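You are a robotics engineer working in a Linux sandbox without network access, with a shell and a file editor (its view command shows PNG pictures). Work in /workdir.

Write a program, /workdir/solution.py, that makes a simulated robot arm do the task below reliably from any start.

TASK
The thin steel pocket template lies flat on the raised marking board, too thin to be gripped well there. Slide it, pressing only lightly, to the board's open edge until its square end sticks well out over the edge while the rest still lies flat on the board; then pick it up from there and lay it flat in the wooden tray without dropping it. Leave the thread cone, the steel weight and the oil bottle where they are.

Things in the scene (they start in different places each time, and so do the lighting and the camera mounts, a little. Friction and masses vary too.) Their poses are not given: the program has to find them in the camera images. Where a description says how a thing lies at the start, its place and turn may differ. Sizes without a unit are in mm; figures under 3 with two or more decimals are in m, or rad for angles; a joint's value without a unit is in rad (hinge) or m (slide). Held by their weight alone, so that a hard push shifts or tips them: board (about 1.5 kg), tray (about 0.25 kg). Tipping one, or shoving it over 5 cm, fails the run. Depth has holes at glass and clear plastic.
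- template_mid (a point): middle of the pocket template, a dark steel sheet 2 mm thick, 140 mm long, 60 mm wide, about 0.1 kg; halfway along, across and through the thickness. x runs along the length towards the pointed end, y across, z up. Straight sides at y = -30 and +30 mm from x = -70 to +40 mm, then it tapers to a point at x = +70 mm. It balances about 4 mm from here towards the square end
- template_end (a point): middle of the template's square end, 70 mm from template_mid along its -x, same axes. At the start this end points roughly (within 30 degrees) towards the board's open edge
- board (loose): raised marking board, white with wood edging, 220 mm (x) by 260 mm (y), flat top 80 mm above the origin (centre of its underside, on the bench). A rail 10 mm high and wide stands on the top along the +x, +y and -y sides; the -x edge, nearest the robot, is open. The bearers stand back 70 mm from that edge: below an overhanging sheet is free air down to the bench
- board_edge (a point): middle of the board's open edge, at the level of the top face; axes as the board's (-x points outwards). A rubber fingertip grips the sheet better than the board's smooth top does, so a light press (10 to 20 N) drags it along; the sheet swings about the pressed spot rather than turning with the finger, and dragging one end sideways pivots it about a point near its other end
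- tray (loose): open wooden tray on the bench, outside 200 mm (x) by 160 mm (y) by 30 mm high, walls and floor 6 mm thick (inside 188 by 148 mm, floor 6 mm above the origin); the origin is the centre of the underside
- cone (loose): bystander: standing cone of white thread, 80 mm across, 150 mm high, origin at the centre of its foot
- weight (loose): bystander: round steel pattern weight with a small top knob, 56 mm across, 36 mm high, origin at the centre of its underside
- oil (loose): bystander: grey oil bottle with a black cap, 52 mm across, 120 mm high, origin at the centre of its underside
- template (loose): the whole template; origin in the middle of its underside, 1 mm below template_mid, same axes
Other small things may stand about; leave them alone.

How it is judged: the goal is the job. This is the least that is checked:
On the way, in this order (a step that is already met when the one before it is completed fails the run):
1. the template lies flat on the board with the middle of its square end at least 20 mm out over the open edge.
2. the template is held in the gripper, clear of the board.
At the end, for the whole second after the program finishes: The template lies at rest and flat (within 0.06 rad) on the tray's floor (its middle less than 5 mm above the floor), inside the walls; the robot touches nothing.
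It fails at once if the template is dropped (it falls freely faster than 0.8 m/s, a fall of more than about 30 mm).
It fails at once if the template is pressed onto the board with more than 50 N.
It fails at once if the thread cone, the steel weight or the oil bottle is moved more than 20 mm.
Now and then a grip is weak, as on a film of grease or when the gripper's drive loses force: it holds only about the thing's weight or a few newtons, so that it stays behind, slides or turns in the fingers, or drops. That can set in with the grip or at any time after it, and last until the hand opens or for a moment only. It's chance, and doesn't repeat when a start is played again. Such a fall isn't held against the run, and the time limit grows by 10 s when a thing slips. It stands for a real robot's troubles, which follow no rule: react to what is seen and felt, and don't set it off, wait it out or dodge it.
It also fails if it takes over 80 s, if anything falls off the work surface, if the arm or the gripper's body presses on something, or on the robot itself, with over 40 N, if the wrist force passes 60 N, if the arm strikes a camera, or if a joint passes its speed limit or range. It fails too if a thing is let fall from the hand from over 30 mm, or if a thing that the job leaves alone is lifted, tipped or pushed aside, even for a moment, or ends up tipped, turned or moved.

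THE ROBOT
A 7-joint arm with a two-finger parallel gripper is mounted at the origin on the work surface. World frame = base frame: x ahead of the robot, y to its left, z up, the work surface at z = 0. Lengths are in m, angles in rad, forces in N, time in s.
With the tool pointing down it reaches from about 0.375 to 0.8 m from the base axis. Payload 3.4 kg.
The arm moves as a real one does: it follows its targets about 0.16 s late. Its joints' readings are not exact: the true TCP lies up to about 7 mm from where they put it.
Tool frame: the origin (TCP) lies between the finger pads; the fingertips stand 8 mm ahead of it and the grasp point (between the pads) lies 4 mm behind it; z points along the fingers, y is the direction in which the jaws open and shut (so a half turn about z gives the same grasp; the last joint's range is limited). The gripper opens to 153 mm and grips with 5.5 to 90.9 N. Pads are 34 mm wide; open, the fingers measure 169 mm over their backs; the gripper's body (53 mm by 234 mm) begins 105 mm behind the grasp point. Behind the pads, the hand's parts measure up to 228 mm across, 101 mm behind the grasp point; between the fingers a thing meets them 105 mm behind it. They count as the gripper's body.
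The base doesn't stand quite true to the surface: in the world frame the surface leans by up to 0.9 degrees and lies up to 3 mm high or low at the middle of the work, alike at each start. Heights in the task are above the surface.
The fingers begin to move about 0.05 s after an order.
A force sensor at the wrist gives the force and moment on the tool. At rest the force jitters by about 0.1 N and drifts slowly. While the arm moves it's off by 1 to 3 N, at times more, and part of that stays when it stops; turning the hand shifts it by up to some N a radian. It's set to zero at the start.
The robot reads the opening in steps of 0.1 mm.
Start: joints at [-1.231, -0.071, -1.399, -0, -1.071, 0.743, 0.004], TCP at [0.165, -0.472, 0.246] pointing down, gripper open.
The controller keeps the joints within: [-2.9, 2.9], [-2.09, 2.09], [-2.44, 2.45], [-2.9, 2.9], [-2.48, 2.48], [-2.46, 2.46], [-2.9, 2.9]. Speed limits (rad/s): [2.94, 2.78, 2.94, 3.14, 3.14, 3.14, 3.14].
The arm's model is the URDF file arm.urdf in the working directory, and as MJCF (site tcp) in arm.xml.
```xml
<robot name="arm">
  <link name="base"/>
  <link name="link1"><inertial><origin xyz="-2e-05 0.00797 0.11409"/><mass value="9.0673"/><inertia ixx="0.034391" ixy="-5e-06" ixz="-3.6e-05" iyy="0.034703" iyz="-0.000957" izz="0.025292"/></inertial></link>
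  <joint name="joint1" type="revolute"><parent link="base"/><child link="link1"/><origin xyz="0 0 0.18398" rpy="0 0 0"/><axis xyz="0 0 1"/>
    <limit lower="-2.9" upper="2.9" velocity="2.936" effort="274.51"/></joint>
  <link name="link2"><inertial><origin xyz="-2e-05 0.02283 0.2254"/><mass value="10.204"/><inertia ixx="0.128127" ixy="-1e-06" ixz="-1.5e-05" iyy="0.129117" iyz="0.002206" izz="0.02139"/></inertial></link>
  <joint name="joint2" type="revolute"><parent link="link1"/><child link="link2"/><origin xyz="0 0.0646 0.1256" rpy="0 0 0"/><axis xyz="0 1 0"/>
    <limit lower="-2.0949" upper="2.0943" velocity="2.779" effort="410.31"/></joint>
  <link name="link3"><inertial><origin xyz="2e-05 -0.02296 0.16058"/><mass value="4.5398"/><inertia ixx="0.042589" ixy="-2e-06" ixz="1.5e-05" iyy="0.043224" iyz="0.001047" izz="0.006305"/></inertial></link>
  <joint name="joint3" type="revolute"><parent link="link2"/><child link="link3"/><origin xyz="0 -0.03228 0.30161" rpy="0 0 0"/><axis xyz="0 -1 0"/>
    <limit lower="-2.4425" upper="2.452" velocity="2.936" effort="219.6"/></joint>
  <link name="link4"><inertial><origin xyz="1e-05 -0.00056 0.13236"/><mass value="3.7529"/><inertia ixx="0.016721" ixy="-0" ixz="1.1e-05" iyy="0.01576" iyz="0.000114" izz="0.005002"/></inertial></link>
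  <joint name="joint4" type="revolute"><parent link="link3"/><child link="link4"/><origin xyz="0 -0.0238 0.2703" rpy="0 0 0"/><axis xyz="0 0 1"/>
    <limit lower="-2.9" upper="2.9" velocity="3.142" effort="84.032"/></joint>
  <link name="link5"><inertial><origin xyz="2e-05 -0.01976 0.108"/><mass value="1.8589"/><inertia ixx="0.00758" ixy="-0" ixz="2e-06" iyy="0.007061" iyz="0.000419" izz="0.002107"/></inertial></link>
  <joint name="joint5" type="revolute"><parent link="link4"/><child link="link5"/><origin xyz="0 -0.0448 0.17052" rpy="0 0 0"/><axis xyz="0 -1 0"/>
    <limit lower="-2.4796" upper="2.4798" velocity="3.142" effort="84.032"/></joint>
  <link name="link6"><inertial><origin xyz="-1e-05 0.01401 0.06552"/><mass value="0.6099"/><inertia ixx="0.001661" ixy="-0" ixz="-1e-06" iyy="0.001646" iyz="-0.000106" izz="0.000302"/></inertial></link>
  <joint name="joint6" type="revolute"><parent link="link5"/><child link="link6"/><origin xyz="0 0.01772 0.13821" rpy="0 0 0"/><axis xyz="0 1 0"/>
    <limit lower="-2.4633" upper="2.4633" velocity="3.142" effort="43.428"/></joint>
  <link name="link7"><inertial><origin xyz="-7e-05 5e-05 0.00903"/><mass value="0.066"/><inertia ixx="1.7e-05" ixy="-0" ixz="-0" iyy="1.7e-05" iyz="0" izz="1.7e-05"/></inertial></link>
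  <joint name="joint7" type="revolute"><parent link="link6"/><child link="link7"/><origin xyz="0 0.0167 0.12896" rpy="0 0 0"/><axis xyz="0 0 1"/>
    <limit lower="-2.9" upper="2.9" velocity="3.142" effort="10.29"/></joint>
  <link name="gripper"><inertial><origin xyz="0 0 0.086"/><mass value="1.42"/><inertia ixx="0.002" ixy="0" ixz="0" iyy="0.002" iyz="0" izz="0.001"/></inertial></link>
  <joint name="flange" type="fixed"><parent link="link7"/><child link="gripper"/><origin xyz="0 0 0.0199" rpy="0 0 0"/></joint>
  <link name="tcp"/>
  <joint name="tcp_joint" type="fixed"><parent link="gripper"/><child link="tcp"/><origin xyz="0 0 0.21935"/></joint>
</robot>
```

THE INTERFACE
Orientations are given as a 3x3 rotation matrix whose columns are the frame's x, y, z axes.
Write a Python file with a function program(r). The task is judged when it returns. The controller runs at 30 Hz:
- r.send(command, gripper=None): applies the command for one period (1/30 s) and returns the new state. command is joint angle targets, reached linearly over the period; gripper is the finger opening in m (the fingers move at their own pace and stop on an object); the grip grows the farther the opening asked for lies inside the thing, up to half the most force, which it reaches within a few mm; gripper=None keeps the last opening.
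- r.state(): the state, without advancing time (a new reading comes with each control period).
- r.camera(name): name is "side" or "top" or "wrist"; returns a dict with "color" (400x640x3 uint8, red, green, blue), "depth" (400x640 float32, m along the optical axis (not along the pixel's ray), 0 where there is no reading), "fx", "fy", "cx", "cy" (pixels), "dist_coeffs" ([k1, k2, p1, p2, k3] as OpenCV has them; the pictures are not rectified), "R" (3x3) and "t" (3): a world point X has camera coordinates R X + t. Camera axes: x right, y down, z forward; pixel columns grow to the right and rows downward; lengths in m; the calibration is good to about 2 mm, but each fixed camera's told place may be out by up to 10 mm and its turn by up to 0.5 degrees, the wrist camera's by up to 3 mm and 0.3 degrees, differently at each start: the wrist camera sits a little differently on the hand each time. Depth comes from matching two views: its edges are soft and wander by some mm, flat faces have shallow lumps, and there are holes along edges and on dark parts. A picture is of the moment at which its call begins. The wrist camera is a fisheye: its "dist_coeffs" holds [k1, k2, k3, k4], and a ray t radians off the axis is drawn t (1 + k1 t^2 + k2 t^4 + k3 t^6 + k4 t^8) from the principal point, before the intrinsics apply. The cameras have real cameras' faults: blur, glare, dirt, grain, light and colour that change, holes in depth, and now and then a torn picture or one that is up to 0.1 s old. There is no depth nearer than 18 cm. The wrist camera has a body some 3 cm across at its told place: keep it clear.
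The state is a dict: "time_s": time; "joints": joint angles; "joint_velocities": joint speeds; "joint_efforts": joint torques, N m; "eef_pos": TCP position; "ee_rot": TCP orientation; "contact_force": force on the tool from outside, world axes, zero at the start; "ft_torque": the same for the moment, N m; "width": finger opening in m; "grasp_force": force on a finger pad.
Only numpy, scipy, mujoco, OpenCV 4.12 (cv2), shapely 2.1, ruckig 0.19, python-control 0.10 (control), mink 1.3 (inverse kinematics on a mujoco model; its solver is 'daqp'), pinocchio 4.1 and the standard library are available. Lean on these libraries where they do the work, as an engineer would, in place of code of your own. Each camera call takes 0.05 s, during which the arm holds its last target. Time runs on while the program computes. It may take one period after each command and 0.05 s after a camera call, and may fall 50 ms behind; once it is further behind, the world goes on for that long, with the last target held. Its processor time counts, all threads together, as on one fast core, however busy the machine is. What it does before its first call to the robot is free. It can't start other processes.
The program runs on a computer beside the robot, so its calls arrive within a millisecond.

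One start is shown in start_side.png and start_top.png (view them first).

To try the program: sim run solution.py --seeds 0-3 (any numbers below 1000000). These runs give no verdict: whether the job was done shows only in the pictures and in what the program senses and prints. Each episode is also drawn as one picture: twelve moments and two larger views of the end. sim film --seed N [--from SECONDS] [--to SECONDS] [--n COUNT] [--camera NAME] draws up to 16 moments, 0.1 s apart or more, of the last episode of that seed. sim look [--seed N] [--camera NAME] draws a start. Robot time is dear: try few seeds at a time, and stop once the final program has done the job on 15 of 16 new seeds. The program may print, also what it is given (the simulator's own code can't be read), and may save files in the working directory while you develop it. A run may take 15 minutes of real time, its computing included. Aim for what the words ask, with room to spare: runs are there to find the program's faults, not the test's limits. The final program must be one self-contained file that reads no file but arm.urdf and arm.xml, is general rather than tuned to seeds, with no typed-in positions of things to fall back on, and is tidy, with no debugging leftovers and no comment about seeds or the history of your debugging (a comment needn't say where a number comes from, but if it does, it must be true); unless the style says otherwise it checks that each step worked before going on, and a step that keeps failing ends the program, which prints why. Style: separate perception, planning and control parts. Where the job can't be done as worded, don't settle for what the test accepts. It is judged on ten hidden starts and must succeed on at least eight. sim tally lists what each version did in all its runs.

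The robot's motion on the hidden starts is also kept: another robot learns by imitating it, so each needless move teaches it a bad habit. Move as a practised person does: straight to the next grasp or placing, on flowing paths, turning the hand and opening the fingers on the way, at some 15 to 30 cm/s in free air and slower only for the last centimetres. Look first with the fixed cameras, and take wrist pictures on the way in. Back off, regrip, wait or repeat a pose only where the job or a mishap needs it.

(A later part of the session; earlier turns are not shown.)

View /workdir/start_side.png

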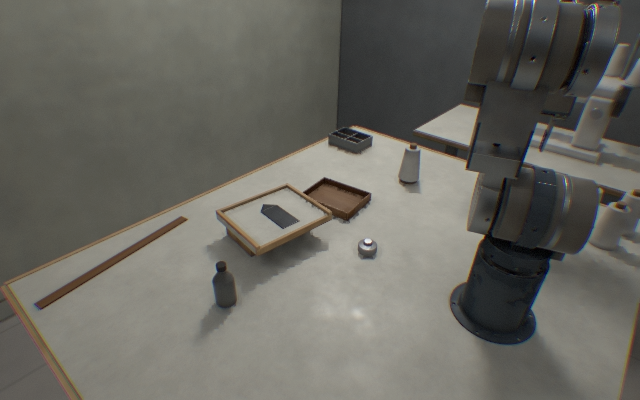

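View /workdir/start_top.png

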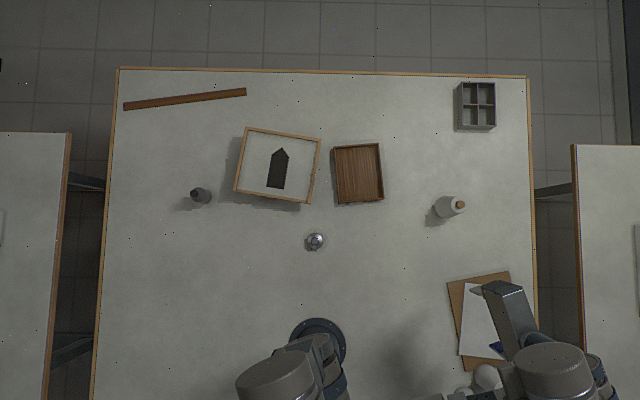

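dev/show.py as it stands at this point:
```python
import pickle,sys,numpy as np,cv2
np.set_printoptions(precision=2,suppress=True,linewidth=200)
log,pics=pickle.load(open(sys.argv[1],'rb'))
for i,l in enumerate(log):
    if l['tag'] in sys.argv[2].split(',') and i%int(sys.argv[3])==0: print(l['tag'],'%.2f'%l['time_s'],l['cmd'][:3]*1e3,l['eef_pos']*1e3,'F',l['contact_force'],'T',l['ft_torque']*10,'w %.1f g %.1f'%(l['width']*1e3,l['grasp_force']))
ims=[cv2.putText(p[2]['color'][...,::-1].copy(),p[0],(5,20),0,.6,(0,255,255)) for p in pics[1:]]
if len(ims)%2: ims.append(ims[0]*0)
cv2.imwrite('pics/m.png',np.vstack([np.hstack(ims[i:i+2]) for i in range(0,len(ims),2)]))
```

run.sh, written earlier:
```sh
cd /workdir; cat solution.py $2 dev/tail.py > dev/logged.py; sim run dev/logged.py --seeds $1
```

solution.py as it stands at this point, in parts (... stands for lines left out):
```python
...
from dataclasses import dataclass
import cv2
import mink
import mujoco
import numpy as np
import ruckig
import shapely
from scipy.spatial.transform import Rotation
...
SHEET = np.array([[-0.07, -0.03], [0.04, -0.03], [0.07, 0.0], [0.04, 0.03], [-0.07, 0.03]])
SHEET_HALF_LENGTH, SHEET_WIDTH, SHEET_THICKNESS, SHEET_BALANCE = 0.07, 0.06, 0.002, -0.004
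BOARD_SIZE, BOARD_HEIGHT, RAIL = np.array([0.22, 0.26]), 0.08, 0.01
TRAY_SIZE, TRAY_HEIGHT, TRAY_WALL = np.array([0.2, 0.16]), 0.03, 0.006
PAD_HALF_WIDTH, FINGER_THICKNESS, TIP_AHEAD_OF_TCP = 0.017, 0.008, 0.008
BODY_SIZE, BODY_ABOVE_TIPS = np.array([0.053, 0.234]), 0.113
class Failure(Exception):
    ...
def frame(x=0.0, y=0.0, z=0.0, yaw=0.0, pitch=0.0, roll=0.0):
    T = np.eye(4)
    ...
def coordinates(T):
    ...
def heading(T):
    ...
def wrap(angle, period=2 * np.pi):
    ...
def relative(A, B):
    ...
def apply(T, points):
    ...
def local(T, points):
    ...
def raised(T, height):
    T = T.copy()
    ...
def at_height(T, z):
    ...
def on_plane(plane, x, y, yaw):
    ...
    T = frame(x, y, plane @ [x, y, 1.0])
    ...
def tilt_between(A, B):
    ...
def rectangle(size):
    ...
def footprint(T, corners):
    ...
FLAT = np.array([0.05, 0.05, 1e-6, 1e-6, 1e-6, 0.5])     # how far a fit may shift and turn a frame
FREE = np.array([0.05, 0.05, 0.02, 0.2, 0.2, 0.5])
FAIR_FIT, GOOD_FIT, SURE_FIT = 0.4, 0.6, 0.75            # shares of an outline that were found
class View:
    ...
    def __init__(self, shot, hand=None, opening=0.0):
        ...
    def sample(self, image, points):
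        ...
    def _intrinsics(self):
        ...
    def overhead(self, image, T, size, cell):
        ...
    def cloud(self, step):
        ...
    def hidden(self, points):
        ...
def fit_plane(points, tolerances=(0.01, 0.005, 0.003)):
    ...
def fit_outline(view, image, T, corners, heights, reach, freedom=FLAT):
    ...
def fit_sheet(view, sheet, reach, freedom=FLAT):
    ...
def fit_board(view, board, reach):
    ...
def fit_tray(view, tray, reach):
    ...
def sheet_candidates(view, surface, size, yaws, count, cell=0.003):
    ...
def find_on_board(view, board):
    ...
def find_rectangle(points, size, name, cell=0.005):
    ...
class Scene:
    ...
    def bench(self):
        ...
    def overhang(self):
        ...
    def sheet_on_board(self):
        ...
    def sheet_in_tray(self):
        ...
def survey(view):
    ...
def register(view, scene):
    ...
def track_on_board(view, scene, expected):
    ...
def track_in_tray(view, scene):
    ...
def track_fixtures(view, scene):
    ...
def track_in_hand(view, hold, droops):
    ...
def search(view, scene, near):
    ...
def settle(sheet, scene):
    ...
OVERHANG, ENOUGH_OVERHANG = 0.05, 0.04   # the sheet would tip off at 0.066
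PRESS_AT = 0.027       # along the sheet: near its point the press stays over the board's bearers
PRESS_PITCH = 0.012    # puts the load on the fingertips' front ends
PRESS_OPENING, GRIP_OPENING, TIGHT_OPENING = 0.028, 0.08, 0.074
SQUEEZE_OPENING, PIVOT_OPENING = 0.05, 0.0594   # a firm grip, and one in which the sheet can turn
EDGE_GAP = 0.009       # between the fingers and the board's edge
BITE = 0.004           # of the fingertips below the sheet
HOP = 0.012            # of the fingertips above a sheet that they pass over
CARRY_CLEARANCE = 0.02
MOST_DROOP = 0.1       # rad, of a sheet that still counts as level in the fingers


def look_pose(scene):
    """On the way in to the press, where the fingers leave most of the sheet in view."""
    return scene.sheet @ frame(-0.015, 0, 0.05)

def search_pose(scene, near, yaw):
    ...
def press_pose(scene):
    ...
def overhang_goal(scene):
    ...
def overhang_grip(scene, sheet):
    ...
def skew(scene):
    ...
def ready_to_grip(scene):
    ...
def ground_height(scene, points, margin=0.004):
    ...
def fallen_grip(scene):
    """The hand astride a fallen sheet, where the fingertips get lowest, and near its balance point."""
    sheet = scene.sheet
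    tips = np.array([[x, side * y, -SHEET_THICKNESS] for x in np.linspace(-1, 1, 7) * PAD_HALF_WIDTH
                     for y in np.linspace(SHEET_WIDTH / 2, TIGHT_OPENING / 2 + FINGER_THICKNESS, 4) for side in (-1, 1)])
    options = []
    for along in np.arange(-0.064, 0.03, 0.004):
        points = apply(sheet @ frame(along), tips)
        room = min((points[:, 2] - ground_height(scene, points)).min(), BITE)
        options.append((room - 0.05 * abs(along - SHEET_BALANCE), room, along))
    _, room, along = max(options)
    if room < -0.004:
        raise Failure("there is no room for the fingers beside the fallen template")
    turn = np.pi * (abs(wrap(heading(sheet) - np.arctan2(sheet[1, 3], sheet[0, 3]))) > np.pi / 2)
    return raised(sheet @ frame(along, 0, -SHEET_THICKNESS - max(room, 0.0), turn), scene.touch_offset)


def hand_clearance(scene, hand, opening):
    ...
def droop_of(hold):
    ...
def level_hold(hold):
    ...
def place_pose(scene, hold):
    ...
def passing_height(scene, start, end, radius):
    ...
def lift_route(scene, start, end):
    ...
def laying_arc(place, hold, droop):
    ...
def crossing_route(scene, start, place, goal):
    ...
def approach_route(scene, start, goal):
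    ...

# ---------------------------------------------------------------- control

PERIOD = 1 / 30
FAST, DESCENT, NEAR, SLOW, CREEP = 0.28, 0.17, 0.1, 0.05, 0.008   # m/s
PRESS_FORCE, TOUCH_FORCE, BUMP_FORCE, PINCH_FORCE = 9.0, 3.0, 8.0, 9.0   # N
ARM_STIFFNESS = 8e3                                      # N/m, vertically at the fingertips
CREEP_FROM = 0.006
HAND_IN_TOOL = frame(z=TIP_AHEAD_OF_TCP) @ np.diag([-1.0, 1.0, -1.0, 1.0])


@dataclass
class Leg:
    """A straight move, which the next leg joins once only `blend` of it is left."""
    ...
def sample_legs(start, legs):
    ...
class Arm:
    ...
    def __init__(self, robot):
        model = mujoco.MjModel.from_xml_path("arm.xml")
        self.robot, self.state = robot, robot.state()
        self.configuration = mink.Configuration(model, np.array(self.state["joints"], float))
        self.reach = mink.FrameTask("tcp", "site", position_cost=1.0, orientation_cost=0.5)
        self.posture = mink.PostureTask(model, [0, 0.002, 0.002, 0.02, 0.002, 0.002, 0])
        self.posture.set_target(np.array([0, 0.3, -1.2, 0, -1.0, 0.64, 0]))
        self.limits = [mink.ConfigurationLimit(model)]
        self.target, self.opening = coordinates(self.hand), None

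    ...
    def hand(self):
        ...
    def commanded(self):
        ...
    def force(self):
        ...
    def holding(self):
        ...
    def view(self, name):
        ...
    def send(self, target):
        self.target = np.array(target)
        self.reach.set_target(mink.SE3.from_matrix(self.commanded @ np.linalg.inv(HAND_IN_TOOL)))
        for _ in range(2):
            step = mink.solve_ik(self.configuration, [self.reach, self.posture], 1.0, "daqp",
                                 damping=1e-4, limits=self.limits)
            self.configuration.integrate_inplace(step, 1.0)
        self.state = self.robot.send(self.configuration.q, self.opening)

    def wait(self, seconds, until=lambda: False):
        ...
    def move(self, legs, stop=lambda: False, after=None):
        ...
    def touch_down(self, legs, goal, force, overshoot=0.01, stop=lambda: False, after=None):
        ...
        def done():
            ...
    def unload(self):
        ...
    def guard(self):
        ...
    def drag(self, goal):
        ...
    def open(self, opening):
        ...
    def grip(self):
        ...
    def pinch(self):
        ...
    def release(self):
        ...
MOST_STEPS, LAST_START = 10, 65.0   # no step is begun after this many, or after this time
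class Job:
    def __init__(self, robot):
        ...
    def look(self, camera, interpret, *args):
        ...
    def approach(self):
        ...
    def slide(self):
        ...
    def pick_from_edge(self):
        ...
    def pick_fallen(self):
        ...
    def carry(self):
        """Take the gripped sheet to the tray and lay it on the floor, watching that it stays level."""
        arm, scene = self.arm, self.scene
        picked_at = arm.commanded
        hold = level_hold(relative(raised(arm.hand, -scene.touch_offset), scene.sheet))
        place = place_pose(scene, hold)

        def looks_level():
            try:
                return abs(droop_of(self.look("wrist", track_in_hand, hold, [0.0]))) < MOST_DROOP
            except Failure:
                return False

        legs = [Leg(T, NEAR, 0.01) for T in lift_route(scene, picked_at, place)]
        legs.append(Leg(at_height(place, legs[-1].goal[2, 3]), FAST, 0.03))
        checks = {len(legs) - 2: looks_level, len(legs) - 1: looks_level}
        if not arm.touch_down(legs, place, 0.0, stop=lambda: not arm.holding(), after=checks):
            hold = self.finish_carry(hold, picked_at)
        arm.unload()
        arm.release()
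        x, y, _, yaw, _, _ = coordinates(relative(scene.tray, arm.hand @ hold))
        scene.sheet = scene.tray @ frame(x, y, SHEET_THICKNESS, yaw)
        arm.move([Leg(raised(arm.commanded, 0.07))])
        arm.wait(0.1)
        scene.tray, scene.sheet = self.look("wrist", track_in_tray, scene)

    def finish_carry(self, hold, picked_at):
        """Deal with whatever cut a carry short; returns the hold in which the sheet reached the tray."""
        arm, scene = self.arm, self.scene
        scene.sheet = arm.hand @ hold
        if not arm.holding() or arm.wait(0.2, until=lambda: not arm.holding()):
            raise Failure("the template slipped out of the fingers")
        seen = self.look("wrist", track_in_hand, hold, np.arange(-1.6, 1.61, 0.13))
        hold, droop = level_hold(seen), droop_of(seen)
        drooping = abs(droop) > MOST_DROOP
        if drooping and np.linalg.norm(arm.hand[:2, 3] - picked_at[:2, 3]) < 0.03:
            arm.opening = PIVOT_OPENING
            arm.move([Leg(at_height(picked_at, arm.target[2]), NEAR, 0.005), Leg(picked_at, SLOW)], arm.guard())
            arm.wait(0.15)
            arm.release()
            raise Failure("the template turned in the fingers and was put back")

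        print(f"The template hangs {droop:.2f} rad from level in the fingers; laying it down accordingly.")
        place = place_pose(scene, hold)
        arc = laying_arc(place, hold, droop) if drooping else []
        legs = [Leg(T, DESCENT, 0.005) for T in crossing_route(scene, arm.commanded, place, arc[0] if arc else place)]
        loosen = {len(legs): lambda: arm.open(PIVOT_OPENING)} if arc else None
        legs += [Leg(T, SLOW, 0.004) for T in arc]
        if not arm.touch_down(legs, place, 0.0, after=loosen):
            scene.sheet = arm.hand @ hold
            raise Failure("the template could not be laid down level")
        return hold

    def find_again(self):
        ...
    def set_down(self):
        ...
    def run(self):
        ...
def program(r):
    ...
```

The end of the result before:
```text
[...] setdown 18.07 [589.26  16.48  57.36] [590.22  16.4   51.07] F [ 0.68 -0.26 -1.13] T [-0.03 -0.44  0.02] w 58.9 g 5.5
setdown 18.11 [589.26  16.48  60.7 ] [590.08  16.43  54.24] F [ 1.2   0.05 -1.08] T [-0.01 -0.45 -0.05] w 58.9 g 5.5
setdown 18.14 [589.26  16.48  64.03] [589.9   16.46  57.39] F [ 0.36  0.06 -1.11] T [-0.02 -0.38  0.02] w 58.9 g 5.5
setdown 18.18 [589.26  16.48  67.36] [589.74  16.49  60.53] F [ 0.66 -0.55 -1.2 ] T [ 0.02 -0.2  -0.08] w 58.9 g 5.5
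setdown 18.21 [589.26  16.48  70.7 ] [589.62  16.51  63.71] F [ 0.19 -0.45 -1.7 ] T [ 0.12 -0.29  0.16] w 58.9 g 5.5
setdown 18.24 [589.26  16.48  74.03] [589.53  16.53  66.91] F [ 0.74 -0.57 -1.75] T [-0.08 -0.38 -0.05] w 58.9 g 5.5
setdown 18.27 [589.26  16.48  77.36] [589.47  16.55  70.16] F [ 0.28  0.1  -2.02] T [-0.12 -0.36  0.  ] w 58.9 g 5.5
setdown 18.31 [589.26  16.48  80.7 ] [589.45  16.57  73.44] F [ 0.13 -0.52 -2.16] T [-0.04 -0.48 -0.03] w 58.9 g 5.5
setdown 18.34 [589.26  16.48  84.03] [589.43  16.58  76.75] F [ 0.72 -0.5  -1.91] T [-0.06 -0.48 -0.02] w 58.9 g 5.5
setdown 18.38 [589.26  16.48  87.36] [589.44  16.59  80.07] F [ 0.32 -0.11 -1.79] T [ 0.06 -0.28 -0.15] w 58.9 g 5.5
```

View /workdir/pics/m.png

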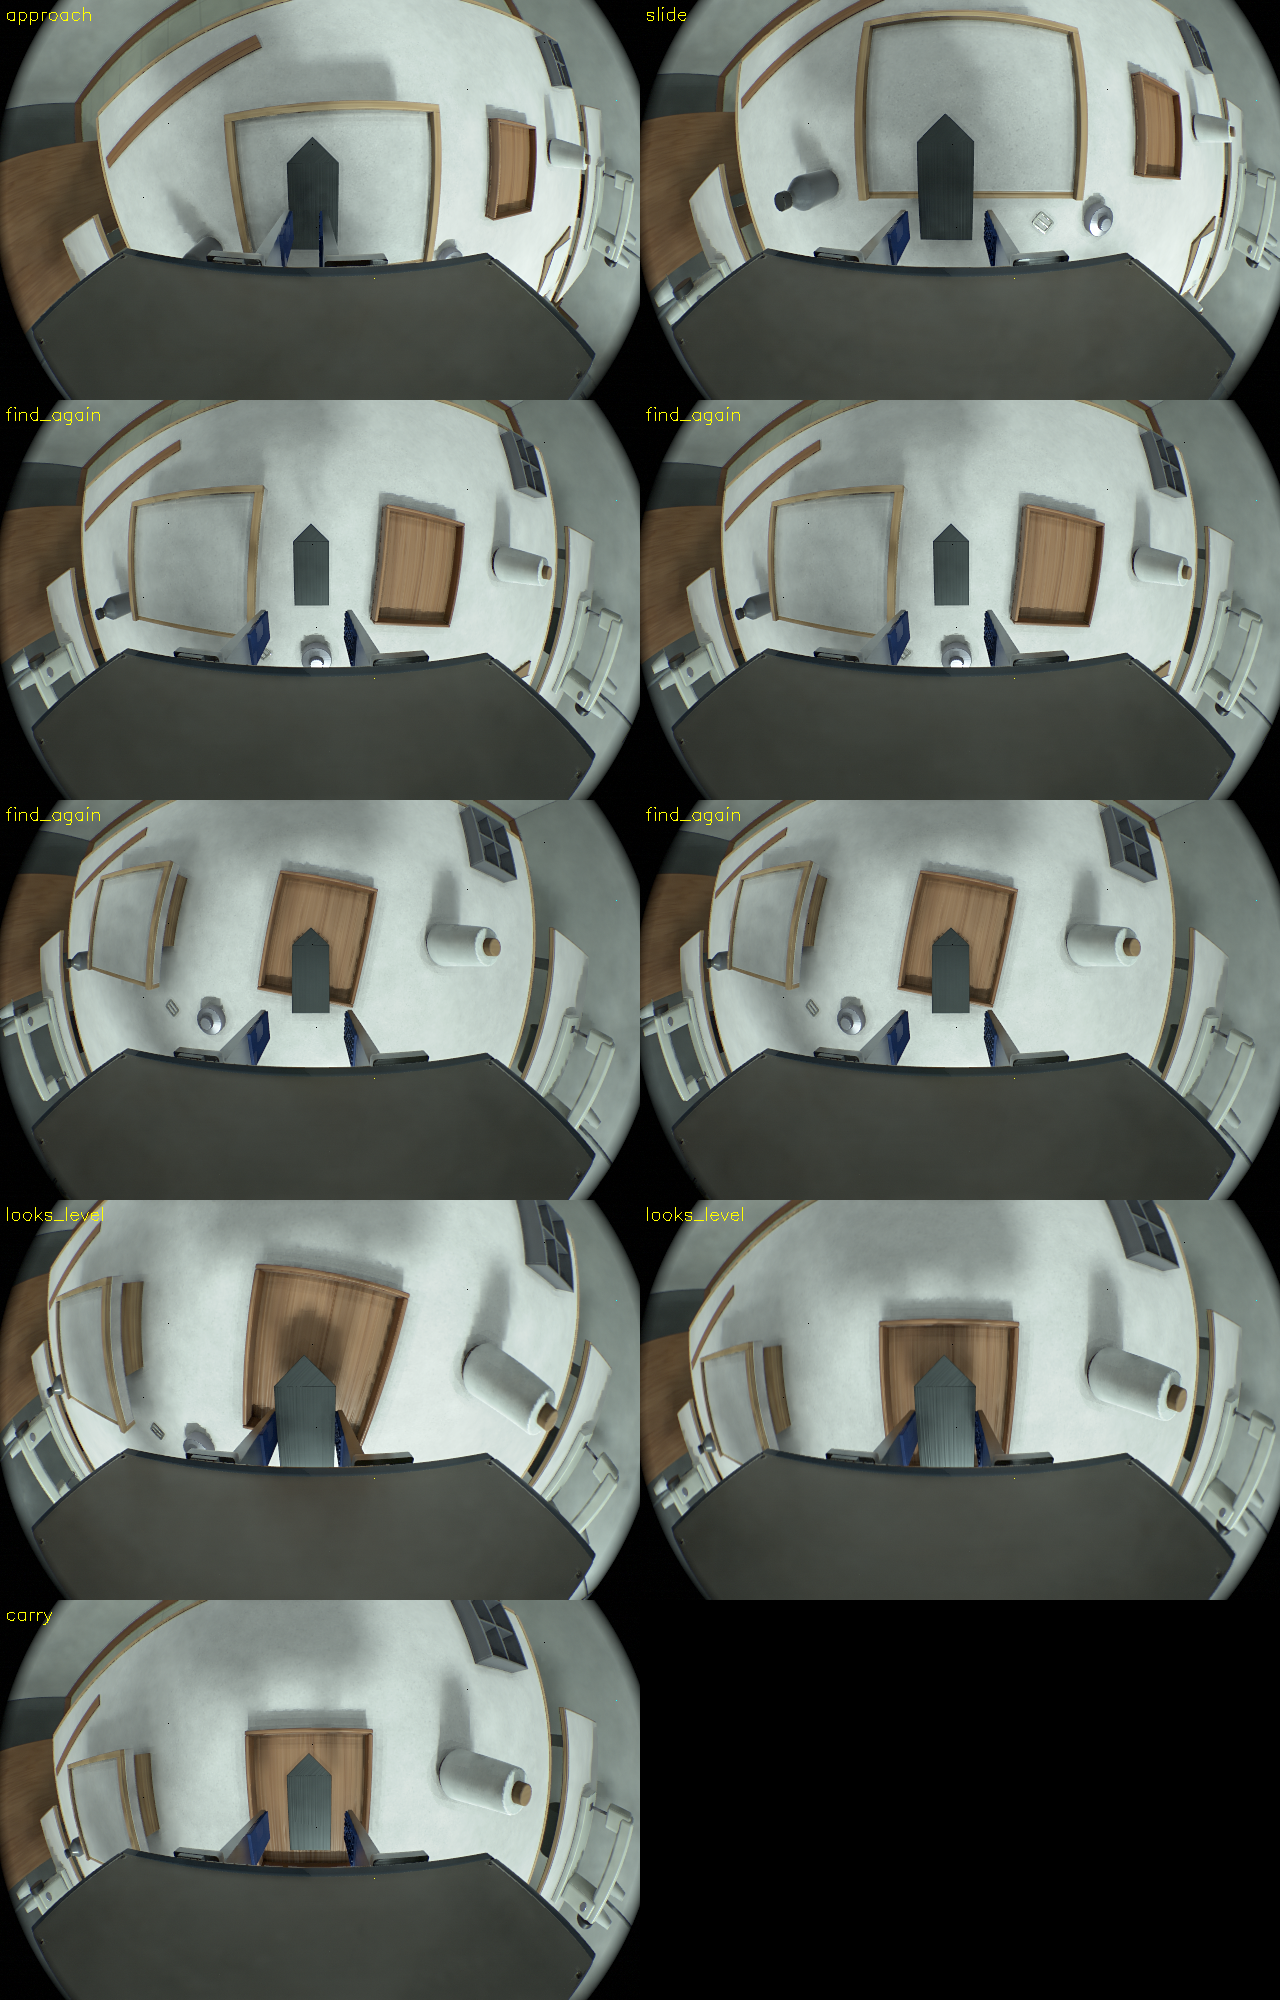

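```bash
cd /workdir; cat > dev/t2.py <<'E'

class Job(Job):
    def run(self):
        self.approach();self.slide();sc=self.scene;arm=self.arm
        g=overhang_grip(sc,sc.sheet);A=.75
        gp=g@frame(-.004,0,.006)@frame(pitch=-A)@frame(z=-.008)
        arm.move([Leg(raised(gp,.03),NEAR),Leg(gp,SLOW)],arm.guard());arm.wait(.3);arm.grip()
        hold=frame(.047,0,.006);place=place_pose(sc,hold)
        arm.move([Leg(raised(gp,.11),NEAR,.01),Leg(at_height(place,.16))]);arm.wait(.2)
        seen=self.look("wrist", track_in_hand, hold, np.arange(-1.6, 1.61, 0.13));print(coordinates(seen),coordinates(level_hold(seen)))
        hold=self.finish_carry(hold,g);arm.view('wrist');arm.unload();arm.release();sc.sheet=arm.hand@hold
        self.find_again();print(sc.sheet_in_tray(),coordinates(relative(sc.tray,sc.sheet)),coordinates(relative(place@hold,sc.tray)))
E
bash dev/run.sh 2 dev/t2.py;  python dev/show.py data/r_373ff8.pkl finish_carry 3 | cut -c1-150
```

View /workdir/pics/m.png

```text
seed 2: ran (11.18 s)
  peaks (forces smoothed over 0.04 s; joint_speed as a share of its limit): {'wrist_N': 12.89, 'joint_speed': 0.37}
  printed:
    The square end is 48 mm out over the edge, 0.00 rad askew.
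    Stopped: the fingers closed without gripping the template.
    log 373ff8
seed 2 drawn, picture: /workdir/pics/film_21_2.png
1 run
```

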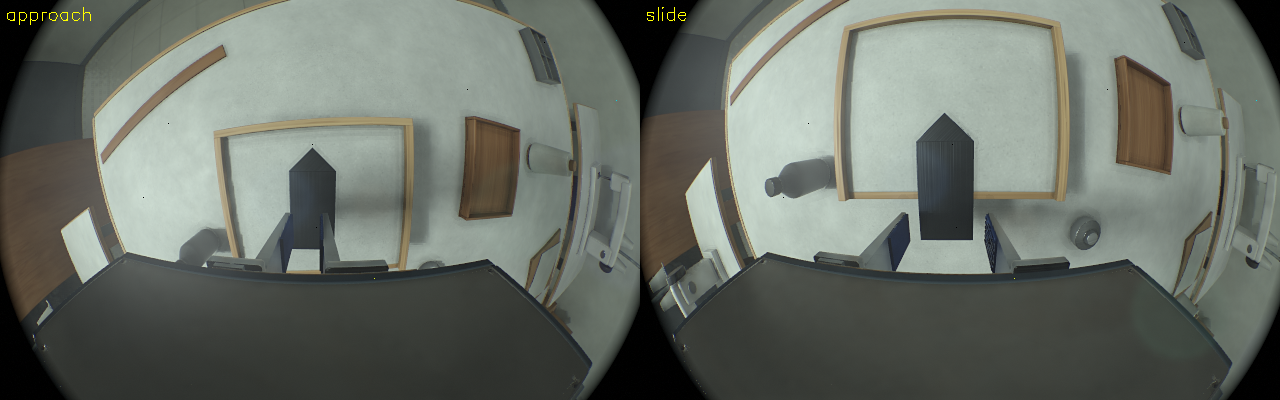

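```bash
cd /workdir; python dev/show.py data/r_373ff8.pkl run 3 | cut -c1-150
```

```text
run 7.68 [460.25 197.48  98.18] [461.26 197.69 106.42] F [-0.1  -0.26 -0.2 ] T [ 0.08 -0.15  0.17] w 79.9 g 0.0
run 7.78 [460.33 197.49  98.69] [461.96 197.44 106.23] F [-0.13  0.04 -0.31] T [-0.15 -0.41  0.01] w 79.9 g 0.0
run 7.88 [460.44 197.51  99.49] [462.87 197.   106.25] F [ 0.57 -0.54  0.02] T [-0.09 -0.61  0.05] w 79.9 g 0.0
run 7.98 [460.56 197.53 100.29] [461.71 196.72 106.68] F [0.1  0.04 0.33] T [0.17 0.48 0.02] w 79.9 g 0.0
run 8.08 [460.67 197.55 101.1 ] [460.06 196.82 107.32] F [-0.23  0.34  0.42] T [ 0.32  1.42 -0.04] w 79.9 g 0.0
run 8.18 [460.79 197.57 101.91] [459.28 197.02 108.19] F [-0.01 -0.35  0.3 ] T [0.48 1.93 0.03] w 79.9 g 0.0
run 8.28 [460.9  197.59 102.72] [458.99 197.19 109.1 ] F [-0.2   0.01  0.1 ] T [0.71 2.57 0.11] w 79.9 g 0.0
run 8.38 [461.02 197.61 103.53] [458.72 197.24 109.89] F [0.28 0.13 0.22] T [0.8  3.15 0.  ] w 79.9 g 0.0
run 8.48 [461.13 197.63 104.34] [457.97 196.86 110.46] F [ 0.39 -0.38 -0.05] T [ 0.87  4.07 -0.08] w 79.9 g 0.0
run 8.58 [461.25 197.65 105.14] [457.81 196.91 111.19] F [ 0.14 -0.2  -0.59] T [1.05 4.57 0.12] w 79.9 g 0.0
run 8.68 [461.37 197.67 105.95] [457.73 197.03 111.95] F [-0.12 -0.22 -0.15] T [ 0.46  5.74 -0.24] w 79.9 g 0.0
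run 8.78 [461.48 197.69 106.76] [457.98 197.61 112.86] F [ 0.09 -0.18 -0.21] T [1.26 5.78 0.02] w 79.9 g 0.0
run 8.88 [461.6  197.71 107.57] [457.81 197.76 113.61] F [-0.04  0.06 -0.15] T [1.15 6.51 0.08] w 79.9 g 0.0
run 8.98 [461.71 197.72 108.38] [457.71 198.01 114.35] F [-0.14 -0.08  0.16] T [1.37 7.06 0.1 ] w 79.9 g 0.0
run 9.08 [461.83 197.74 109.19] [457.64 198.29 115.06] F [ 0.12  0.04 -0.11] T [1.55 7.56 0.02] w 79.9 g 0.0
run 9.18 [461.93 197.76 109.91] [456.89 196.55 113.7 ] F [ 0.52  0.48 -0.31] T [1.95 8.08 0.25] w 79.9 g 0.0
run 9.28 [461.98 197.77 110.22] [455.15 193.75 111.68] F [ 10.06  -1.88 -10.81] T [1.83 6.21 1.19] w 79.9 g 0.0
run 9.38 [461.98 197.77 110.22] [456.78 200.65 118.02] F [-0.64  0.97 -0.46] T [2.37 9.53 0.85] w 79.9 g 0.0
run 9.48 [461.98 197.77 110.22] [455.96 201.17 116.87] F [-0.28  0.13 -0.62] T [1.59 9.36 0.1 ] w 79.9 g 0.0
run 9.58 [461.98 197.77 110.22] [456.49 199.64 116.71] F [ 0.09 -0.21 -0.11] T [1.53 9.28 0.03] w 79.9 g 0.0
run 9.68 [461.98 197.77 110.22] [457.11 198.85 117.1 ] F [0.18 0.03 0.22] T [ 1.61  9.21 -0.07] w 75.1 g 0.0
run 9.78 [461.98 197.77 110.22] [457.29 198.62 117.23] F [-0.13  0.1   0.15] T [ 1.79  9.1  -0.02] w 56.7 g 0.0
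run 9.88 [461.98 197.77 110.22] [457.36 198.54 117.29] F [-0.05  0.23  0.06] T [ 1.7   8.99 -0.04] w 50.8 g 0.0
```

```bash
cd /workdir; python - <<'E'
import pickle,numpy as np
np.set_printoptions(precision=3,suppress=True,linewidth=200)
log,p=pickle.load(open('data/r_373ff8.pkl','rb'))
for l in log[::12]: print(round(l['time_s'],2),l['q'],l['cmd'][3:])
for l in log:
    if 8.9<l['time_s']<9.4: print(round(l['time_s'],2),l['q'],l['joints']-l['q'],l['cmd'][3:])
E
```

```text
0.08 [-1.231 -0.068 -1.395  0.    -1.08   0.735  0.004] [-1.235  0.001  0.   ]
0.48 [-1.141 -0.13  -1.448  0.    -1.188  0.638  0.026] [-1.167  0.002  0.   ]
0.88 [-0.916 -0.258 -1.573  0.001 -1.281  0.549  0.11 ] [-1.025  0.004  0.001]
1.28 [-0.65  -0.318 -1.645  0.002 -1.321  0.5    0.234] [-0.884  0.005  0.001]
1.68 [-0.375 -0.294 -1.654  0.004 -1.308  0.481  0.368] [-0.742  0.007  0.002]
2.08 [-0.127 -0.187 -1.596  0.006 -1.248  0.491  0.475] [-0.601  0.008  0.002]
2.48 [ 0.073 -0.016 -1.473  0.007 -1.159  0.532  0.533] [-0.459  0.01   0.003]
2.88 [ 0.227  0.2   -1.287  0.008 -1.053  0.609  0.545] [-0.317  0.011  0.003]
3.28 [ 0.293  0.331 -1.16   0.009 -0.99   0.669  0.535] [-0.241  0.012  0.003]
3.73 [ 0.285  0.353 -1.152  0.009 -0.978  0.669  0.529] [-0.243  0.014  0.002]
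4.13 [ 0.256  0.448 -1.121  0.009 -0.929  0.665  0.508] [-0.251  0.023 -0.002]
4.53 [ 0.256  0.453 -1.131  0.009 -0.925  0.654  0.508] [-0.251  0.023 -0.002]
4.93 [ 0.256  0.455 -1.135  0.009 -0.923  0.649  0.508] [-0.251  0.023 -0.002]
5.33 [ 0.268  0.411 -1.187  0.009 -0.944  0.621  0.507] [-0.24   0.023 -0.002]
5.73 [ 0.297  0.309 -1.302  0.01  -0.989  0.562  0.508] [-0.212  0.023 -0.002]
6.13 [ 0.326  0.22  -1.4    0.01  -1.027  0.515  0.513] [-0.187  0.023 -0.001]
6.53 [ 0.327  0.215 -1.401  0.01  -1.029  0.518  0.513] [-0.186  0.023 -0.001]
6.93 [ 0.343  0.165 -1.433  0.009 -1.053  0.508  0.529] [-0.186  0.02  -0.001]
7.33 [ 0.403  0.021 -1.575  0.005 -1.113  0.442  0.589] [-0.186  0.011 -0.001]
7.78 [ 0.425 -0.018 -1.613 -0.016 -1.114  0.411  0.611] [-0.186 -0.026 -0.001]
8.18 [ 0.562 -0.21  -1.809 -0.155 -1.124  0.255  0.763] [-0.184 -0.225 -0.001]
8.58 [ 0.745 -0.402 -2.029 -0.352 -1.084  0.186  0.991] [-0.182 -0.425 -0.002]
8.98 [ 0.925 -0.694 -2.365 -0.589 -0.765  0.458  1.241] [-0.181 -0.625 -0.002]
9.38 [ 1.065 -0.727 -2.442 -0.737 -0.846  0.4    1.425] [-0.18  -0.738 -0.002]
9.78 [ 1.065 -0.727 -2.442 -0.737 -0.846  0.4    1.425] [-0.18  -0.738 -0.002]
8.92 [ 0.902 -0.634 -2.298 -0.55  -0.848  0.38   1.206] [-0.069  0.12   0.137  0.092 -0.136 -0.12  -0.097] [-0.181 -0.591 -0.002]
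8.95 [ 0.914 -0.663 -2.331 -0.569 -0.808  0.418  1.224] [-0.065  0.125  0.142  0.092 -0.15  -0.135 -0.094] [-0.181 -0.608 -0.002]
8.98 [ 0.925 -0.694 -2.365 -0.589 -0.765  0.458  1.241] [-0.061  0.13   0.147  0.092 -0.164 -0.15  -0.091] [-0.181 -0.625 -0.002]
9.02 [ 0.934 -0.724 -2.399 -0.608 -0.719  0.501  1.258] [-0.056  0.135  0.152  0.091 -0.178 -0.164 -0.087] [-0.181 -0.641 -0.002]
9.05 [ 0.943 -0.756 -2.434 -0.628 -0.671  0.546  1.273] [-0.051  0.138  0.155  0.091 -0.191 -0.177 -0.083] [-0.18  -0.658 -0.002]
9.08 [ 0.964 -0.759 -2.442 -0.65  -0.691  0.53   1.3  ] [-0.06   0.113  0.132  0.093 -0.133 -0.126 -0.091] [-0.18  -0.675 -0.002]
9.12 [ 0.99  -0.753 -2.442 -0.672 -0.732  0.495  1.331] [-0.074  0.078  0.099  0.096 -0.055 -0.058 -0.104] [-0.18  -0.691 -0.002]
9.15 [ 1.014 -0.746 -2.442 -0.693 -0.77   0.464  1.361] [-0.086  0.044  0.069  0.097  0.01  -0.002 -0.113] [-0.18  -0.706 -0.002]
9.18 [ 1.035 -0.738 -2.442 -0.711 -0.802  0.437  1.387] [-0.092  0.016  0.043  0.095  0.053  0.036 -0.117] [-0.18  -0.72  -0.002]
9.22 [ 1.051 -0.732 -2.442 -0.725 -0.825  0.417  1.407] [-0.09  -0.004  0.023  0.087  0.075  0.056 -0.112] [-0.18  -0.729 -0.002]
9.25 [ 1.06  -0.729 -2.442 -0.733 -0.839  0.406  1.419] [-0.081 -0.016  0.009  0.075  0.078  0.061 -0.1  ] [-0.18  -0.735 -0.002]
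9.28 [ 1.065 -0.727 -2.442 -0.737 -0.846  0.4    1.425] [-0.066 -0.019  0.002  0.061  0.069  0.056 -0.083] [-0.18  -0.738 -0.002]
9.32 [ 1.065 -0.727 -2.442 -0.737 -0.846  0.4    1.425] [-0.048 -0.018  0.001  0.044  0.052  0.043 -0.062] [-0.18  -0.738 -0.002]
9.35 [ 1.065 -0.727 -2.442 -0.737 -0.846  0.4    1.425] [-0.033 -0.014  0.003  0.031  0.038  0.032 -0.045] [-0.18  -0.738 -0.002]
9.38 [ 1.065 -0.727 -2.442 -0.737 -0.846  0.4    1.425] [-0.02  -0.011  0.003  0.021  0.028  0.022 -0.032] [-0.18  -0.738 -0.002]
```

```bash
cd /workdir; python - <<'E'
exec(open('dev/ed.py').read())
rep("self.limits = [mink.ConfigurationLimit(model)]",
'''self.limits = [mink.ConfigurationLimit(model, min_distance_from_limits=0.05),
                       mink.VelocityLimit(model, {model.joint(i).name: MOST_JOINT_SPEED for i in range(model.njnt)})]''')
rep('''            step = mink.solve_ik(self.configuration, [self.reach, self.posture], 1.0, "daqp",
                                 damping=1e-4, limits=self.limits)
            self.configuration.integrate_inplace(step, 1.0)''','''            velocity = mink.solve_ik(self.configuration, [self.reach, self.posture], PERIOD / 2, "daqp",
                                     damping=1e-4, limits=self.limits)
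            self.configuration.integrate_inplace(velocity, PERIOD / 2)''')
rep("CREEP_FROM = 0.006","MOST_JOINT_SPEED = 2.0\nCREEP_FROM = 0.006")
rep('''    return raised(sheet @ frame(along, 0, -SHEET_THICKNESS - max(room, 0.0), turn), scene.touch_offset)''',
'''    grip = sheet @ frame(along, 0, -SHEET_THICKNESS - max(room, 0.0), turn)
    pitch = coordinates(grip)[4]
    return raised(grip @ frame(pitch=np.clip(pitch, -MOST_PITCH, MOST_PITCH) - pitch), scene.touch_offset)''')
rep("MOST_DROOP = 0.1 ","MOST_PITCH = 0.3       # rad, of the hand; more would fold the elbow to its limit near the base\nMOST_DROOP = 0.1 ")
rep('''        hold = level_hold(relative(raised(arm.hand, -scene.touch_offset), scene.sheet))
        place''','''        gripped = relative(raised(arm.hand, -scene.touch_offset), scene.sheet)
        hold = level_hold(gripped)
        place''')
rep("self.finish_carry(hold, picked_at)","self.finish_carry(hold, picked_at if abs(droop_of(gripped)) < MOST_DROOP / 2 else None)")
rep('''    def finish_carry(self, hold, picked_at):
        """Deal with whatever cut a carry short; returns the hold in which the sheet reached the tray."""''','''    def finish_carry(self, hold, back):
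        """Deal with whatever cut a carry short; returns the hold in which the sheet reached the tray.

        A sheet that turns just as it is lifted is put back where it was gripped, if that is given.
        """''')
rep("if drooping and np.linalg.norm(arm.hand[:2, 3] - picked_at[:2, 3]) < 0.03:","if drooping and back is not None and np.linalg.norm(arm.hand[:2, 3] - back[:2, 3]) < 0.03:")
rep("Leg(at_height(picked_at, arm.target[2]), NEAR, 0.005), Leg(picked_at, SLOW)]","Leg(at_height(back, arm.target[2]), NEAR, 0.005), Leg(back, SLOW)]")
save()
E
sed -i 's/A=.75/A=.65/' dev/t2.py
bash dev/run.sh 9 dev/t2.py;  python dev/show.py data/r_855a96.pkl finish_carry 3 | cut -c1-150
```

View /workdir/pics/m.png

```text
seed 9: ran (20.91 s, 0.34 s of it while the program computed)
  peaks (forces smoothed over 0.04 s; joint_speed as a share of its limit): {'wrist_N': 17.05, 'joint_speed': 0.47}
  printed:
    The square end is 49 mm out over the edge, 0.01 rad askew.
    [ 0.0401 -0.     -0.0269  0.033   0.6422  0.0221] [0.0518 0.     0.0041 0.     0.     0.    ]
    The template hangs 0.64 rad from level in the fingers; laying it down accordingly.
    True [-0.0009 -0.0021  0.002  -0.0013  0.     -0.    ] [-0.0036 -0.0005 -0.003   0.0017 -0.     -0.    ]
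    log 855a96
seed 9 drawn, picture: /workdir/pics/film_22_9.png
1 run
finish_carry 12.93 [530.39 119.64 160.  ] [529.64 118.85 168.35] F [-0.35 -0.25 -1.51] T [-0.18  0.71  0.01] w 58.9 g 45.3
finish_carry 13.03 [530.39 119.64 160.  ] [530.   118.94 168.56] F [-0.14  0.06 -1.63] T [-0.03  0.37 -0.03] w 58.9 g 45.3
finish_carry 13.18 [530.39 119.64 160.  ] [530.3  119.   168.35] F [-0.18 -0.18 -1.56] T [0.09 0.23 0.05] w 58.9 g 45.3
finish_carry 13.28 [531.37 119.84 160.  ] [530.51 119.11 168.17] F [-0.11 -0.2  -1.52] T [-0.    0.37 -0.05] w 58.9 g 45.3
finish_carry 13.38 [537.18 121.03 160.  ] [530.82 119.39 167.98] F [-0.88 -0.23 -1.8 ] T [-0.01  0.75 -0.16] w 58.9 g 45.3
finish_carry 13.48 [545.21 122.66 160.  ] [534.28 120.28 167.95] F [-1.09  0.49 -2.03] T [-0.18  1.06  0.03] w 58.9 g 45.3
finish_carry 13.58 [549.74 123.58 159.7 ] [541.3  121.87 168.12] F [-0.51  0.54 -2.07] T [-0.06  0.28  0.01] w 58.9 g 45.3
finish_carry 13.68 [550.16 123.67 156.23] [548.28 123.46 167.98] F [ 0.61  0.31 -1.39] T [ 0.17 -0.52  0.02] w 58.9 g 45.3
finish_carry 13.78 [550.16 123.67 151.23] [550.44 123.96 166.01] F [-0.13  0.17 -1.3 ] T [ 0.05  0.14 -0.04] w 58.9 g 45.3
finish_carry 13.88 [550.16 123.67 146.23] [550.23 123.91 161.94] F [-0.03  0.29 -1.18] T [0.05 0.07 0.09] w 58.9 g 45.3
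finish_carry 13.98 [550.16 123.67 141.23] [549.55 123.76 156.79] F [ 0.02 -0.07 -1.36] T [-0.12  0.47 -0.06] w 58.9 g 45.3
finish_carry 14.08 [550.16 123.67 136.23] [549.46 123.73 151.66] F [-0.52  0.52 -1.15] T [ 0.02  0.32 -0.02] w 58.9 g 45.3
finish_carry 14.18 [550.16 123.67 131.23] [549.8  123.81 146.78] F [-0.22  0.21 -1.64] T [-0.    0.28  0.09] w 58.9 g 45.3
finish_carry 14.28 [550.16 123.67 126.23] [550.06 123.88 141.9 ] F [-0.18  0.25 -1.75] T [-0.07  0.13 -0.21] w 58.9 g 45.3
finish_carry 14.38 [550.16 123.67 121.23] [550.14 123.87 136.9 ] F [ 0.04 -0.07 -1.89] T [-0.07  0.23 -0.1 ] w 58.9 g 45.3
finish_carry 14.48 [550.16 123.67 116.23] [550.16 123.79 131.86] F [-0.18  0.17 -1.45] T [0.13 0.28 0.06] w 58.9 g 45.3
finish_carry 14.58 [550.16 123.67 111.23] [550.19 123.73 126.85] F [-0.07 -0.04 -1.33] T [-0.04  0.21  0.06] w 58.9 g 45.3
finish_carry 14.68 [550.16 123.67 106.23] [550.22 123.7  121.86] F [-0.36 -0.02 -1.42] T [-0.02  0.26  0.02] w 58.9 g 45.3
finish_carry 14.78 [550.16 123.67 101.23] [550.25 123.69 116.87] F [-0.11  0.26 -1.57] T [-0.03  0.29  0.  ] w 58.9 g 45.3
finish_carry 14.88 [550.16 123.67  96.23] [550.25 123.69 111.88] F [-0.22  0.14 -1.18] T [ 0.    0.21 -0.02] w 58.9 g 45.3
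finish_carry 14.98 [550.16 123.67  91.23] [550.26 123.69 106.88] F [ 0.09  0.44 -1.5 ] T [-0.06  0.16 -0.  ] w 58.9 g 45.3
finish_carry 15.08 [550.16 123.67  86.23] [550.26 123.68 101.87] F [-0.34  0.82 -2.1 ] T [-0.09  0.25 -0.05] w 58.9 g 45.3
finish_carry 15.18 [550.14 123.66  81.49] [550.26 123.68  96.88] F [-0.09  0.15 -1.27] T [ 0.05  0.27 -0.01] w 58.9 g 45.3
finish_carry 15.28 [549.04 123.44  78.1 ] [550.14 123.66  92.01] F [ 0.21  0.18 -2.  ] T [-0.03  0.16 -0.02] w 58.9 g 45.3
finish_carry 15.38 [546.56 122.93  73.92] [549.54 123.52  87.87] F [-0.26 -0.06 -1.7 ] T [-0.1   0.16  0.06] w 58.9 g 45.3
finish_carry 15.48 [544.02 122.41  69.64] [547.84 123.14  83.64] F [-0.51 -0.01 -0.1 ] T [ 0.43  0.04 -0.02] w 59.7 g 15.3
finish_carry 15.58 [541.49 121.89  65.36] [545.29 122.56  79.49] F [-0.8   0.59  0.65] T [ 1.36 -0.05  0.28] w 59.7 g 14.0
finish_carry 15.68 [538.95 121.37  61.09] [542.88 122.01  75.46] F [-0.27  0.62  0.31] T [ 1.39 -0.99  0.43] w 59.7 g 13.4
finish_carry 15.78 [536.83 120.93  57.1 ] [540.46 121.46  71.36] F [-0.62  0.59  0.32] T [ 1.52 -1.03  0.41] w 59.7 g 12.9
finish_carry 15.88 [535.26 120.61  52.63] [538.13 120.93  67.24] F [-0.4   0.28  0.09] T [ 1.45 -0.85  0.49] w 59.7 g 12.5
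finish_carry 15.98 [533.67 120.29  47.9 ] [536.29 120.51  63.02] F [-0.46  0.66  0.35] T [ 1.07 -0.23  0.39] w 59.7 g 12.2
finish_carry 16.08 [532.08 119.96  43.17] [534.8  120.17  58.47] F [-0.85  0.68  0.57] T [ 0.98 -0.59  0.33] w 59.7 g 12.1
finish_carry 16.18 [530.49 119.64  38.44] [533.17 119.9   53.68] F [-1.06  0.62  0.55] T [ 1.35 -0.73  0.32] w 59.7 g 12.3
finish_carry 16.28 [529.02 119.34  33.91] [531.49 119.68  48.9 ] F [-0.73  0.59  0.93] T [ 1.42 -0.85  0.65] w 59.7 g 12.7
finish_carry 16.38 [528.09 119.15  28.83] [529.97 119.47  44.29] F [-0.22  1.    0.94] T [ 2.07 -1.21  0.67] w 59.7 g 12.9
finish_carry 16.48 [526.91 118.91  20.85] [529.08 119.32  39.98] F [-1.15  0.32  1.31] T [ 0.58 -0.51  0.22] w 59.7 g 13.0
finish_carry 16.58 [526.   118.73  14.62] [528.61 119.25  33.91] F [-0.37  0.52  0.95] T [ 0.61 -0.91  0.11] w 59.7 g 12.9
finish_carry 16.68 [525.82 118.69  13.14] [527.04 118.91  26.47] F [0.58 0.54 0.04] T [ 1.19 -3.98 -0.05] w 59.7 g 12.8
finish_carry 16.78 [525.81 118.69  12.34] [525.25 118.51  21.76] F [-0.37  0.02  0.32] T [ 0.96 -3.5   0.  ] w 59.7 g 12.7
finish_carry 16.88 [525.8  118.69  11.54] [525.19 118.5   20.59] F [-0.94 -0.16  0.86] T [ 0.08 -0.69 -0.2 ] w 59.7 g 12.7
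finish_carry 16.98 [525.79 118.69  10.74] [526.13 118.72  20.45] F [-0.62 -0.21  0.69] T [ 0.18 -0.95  0.08] w 59.7 g 12.7
finish_carry 17.08 [525.79 118.69   9.94] [526.44 118.8   19.84] F [-0.72 -0.14  1.1 ] T [ 0.21 -1.14 -0.1 ] w 59.7 g 12.7
finish_carry 17.18 [525.78 118.69   9.14] [526.33 118.79  18.78] F [-0.33  0.06  0.87] T [ 0.73 -2.02 -0.05] w 59.7 g 12.7
finish_carry 17.28 [525.77 118.69   8.34] [526.22 118.77  17.74] F [-0.01  0.08  0.67] T [ 0.98 -2.93 -0.14] w 59.7 g 12.7
```

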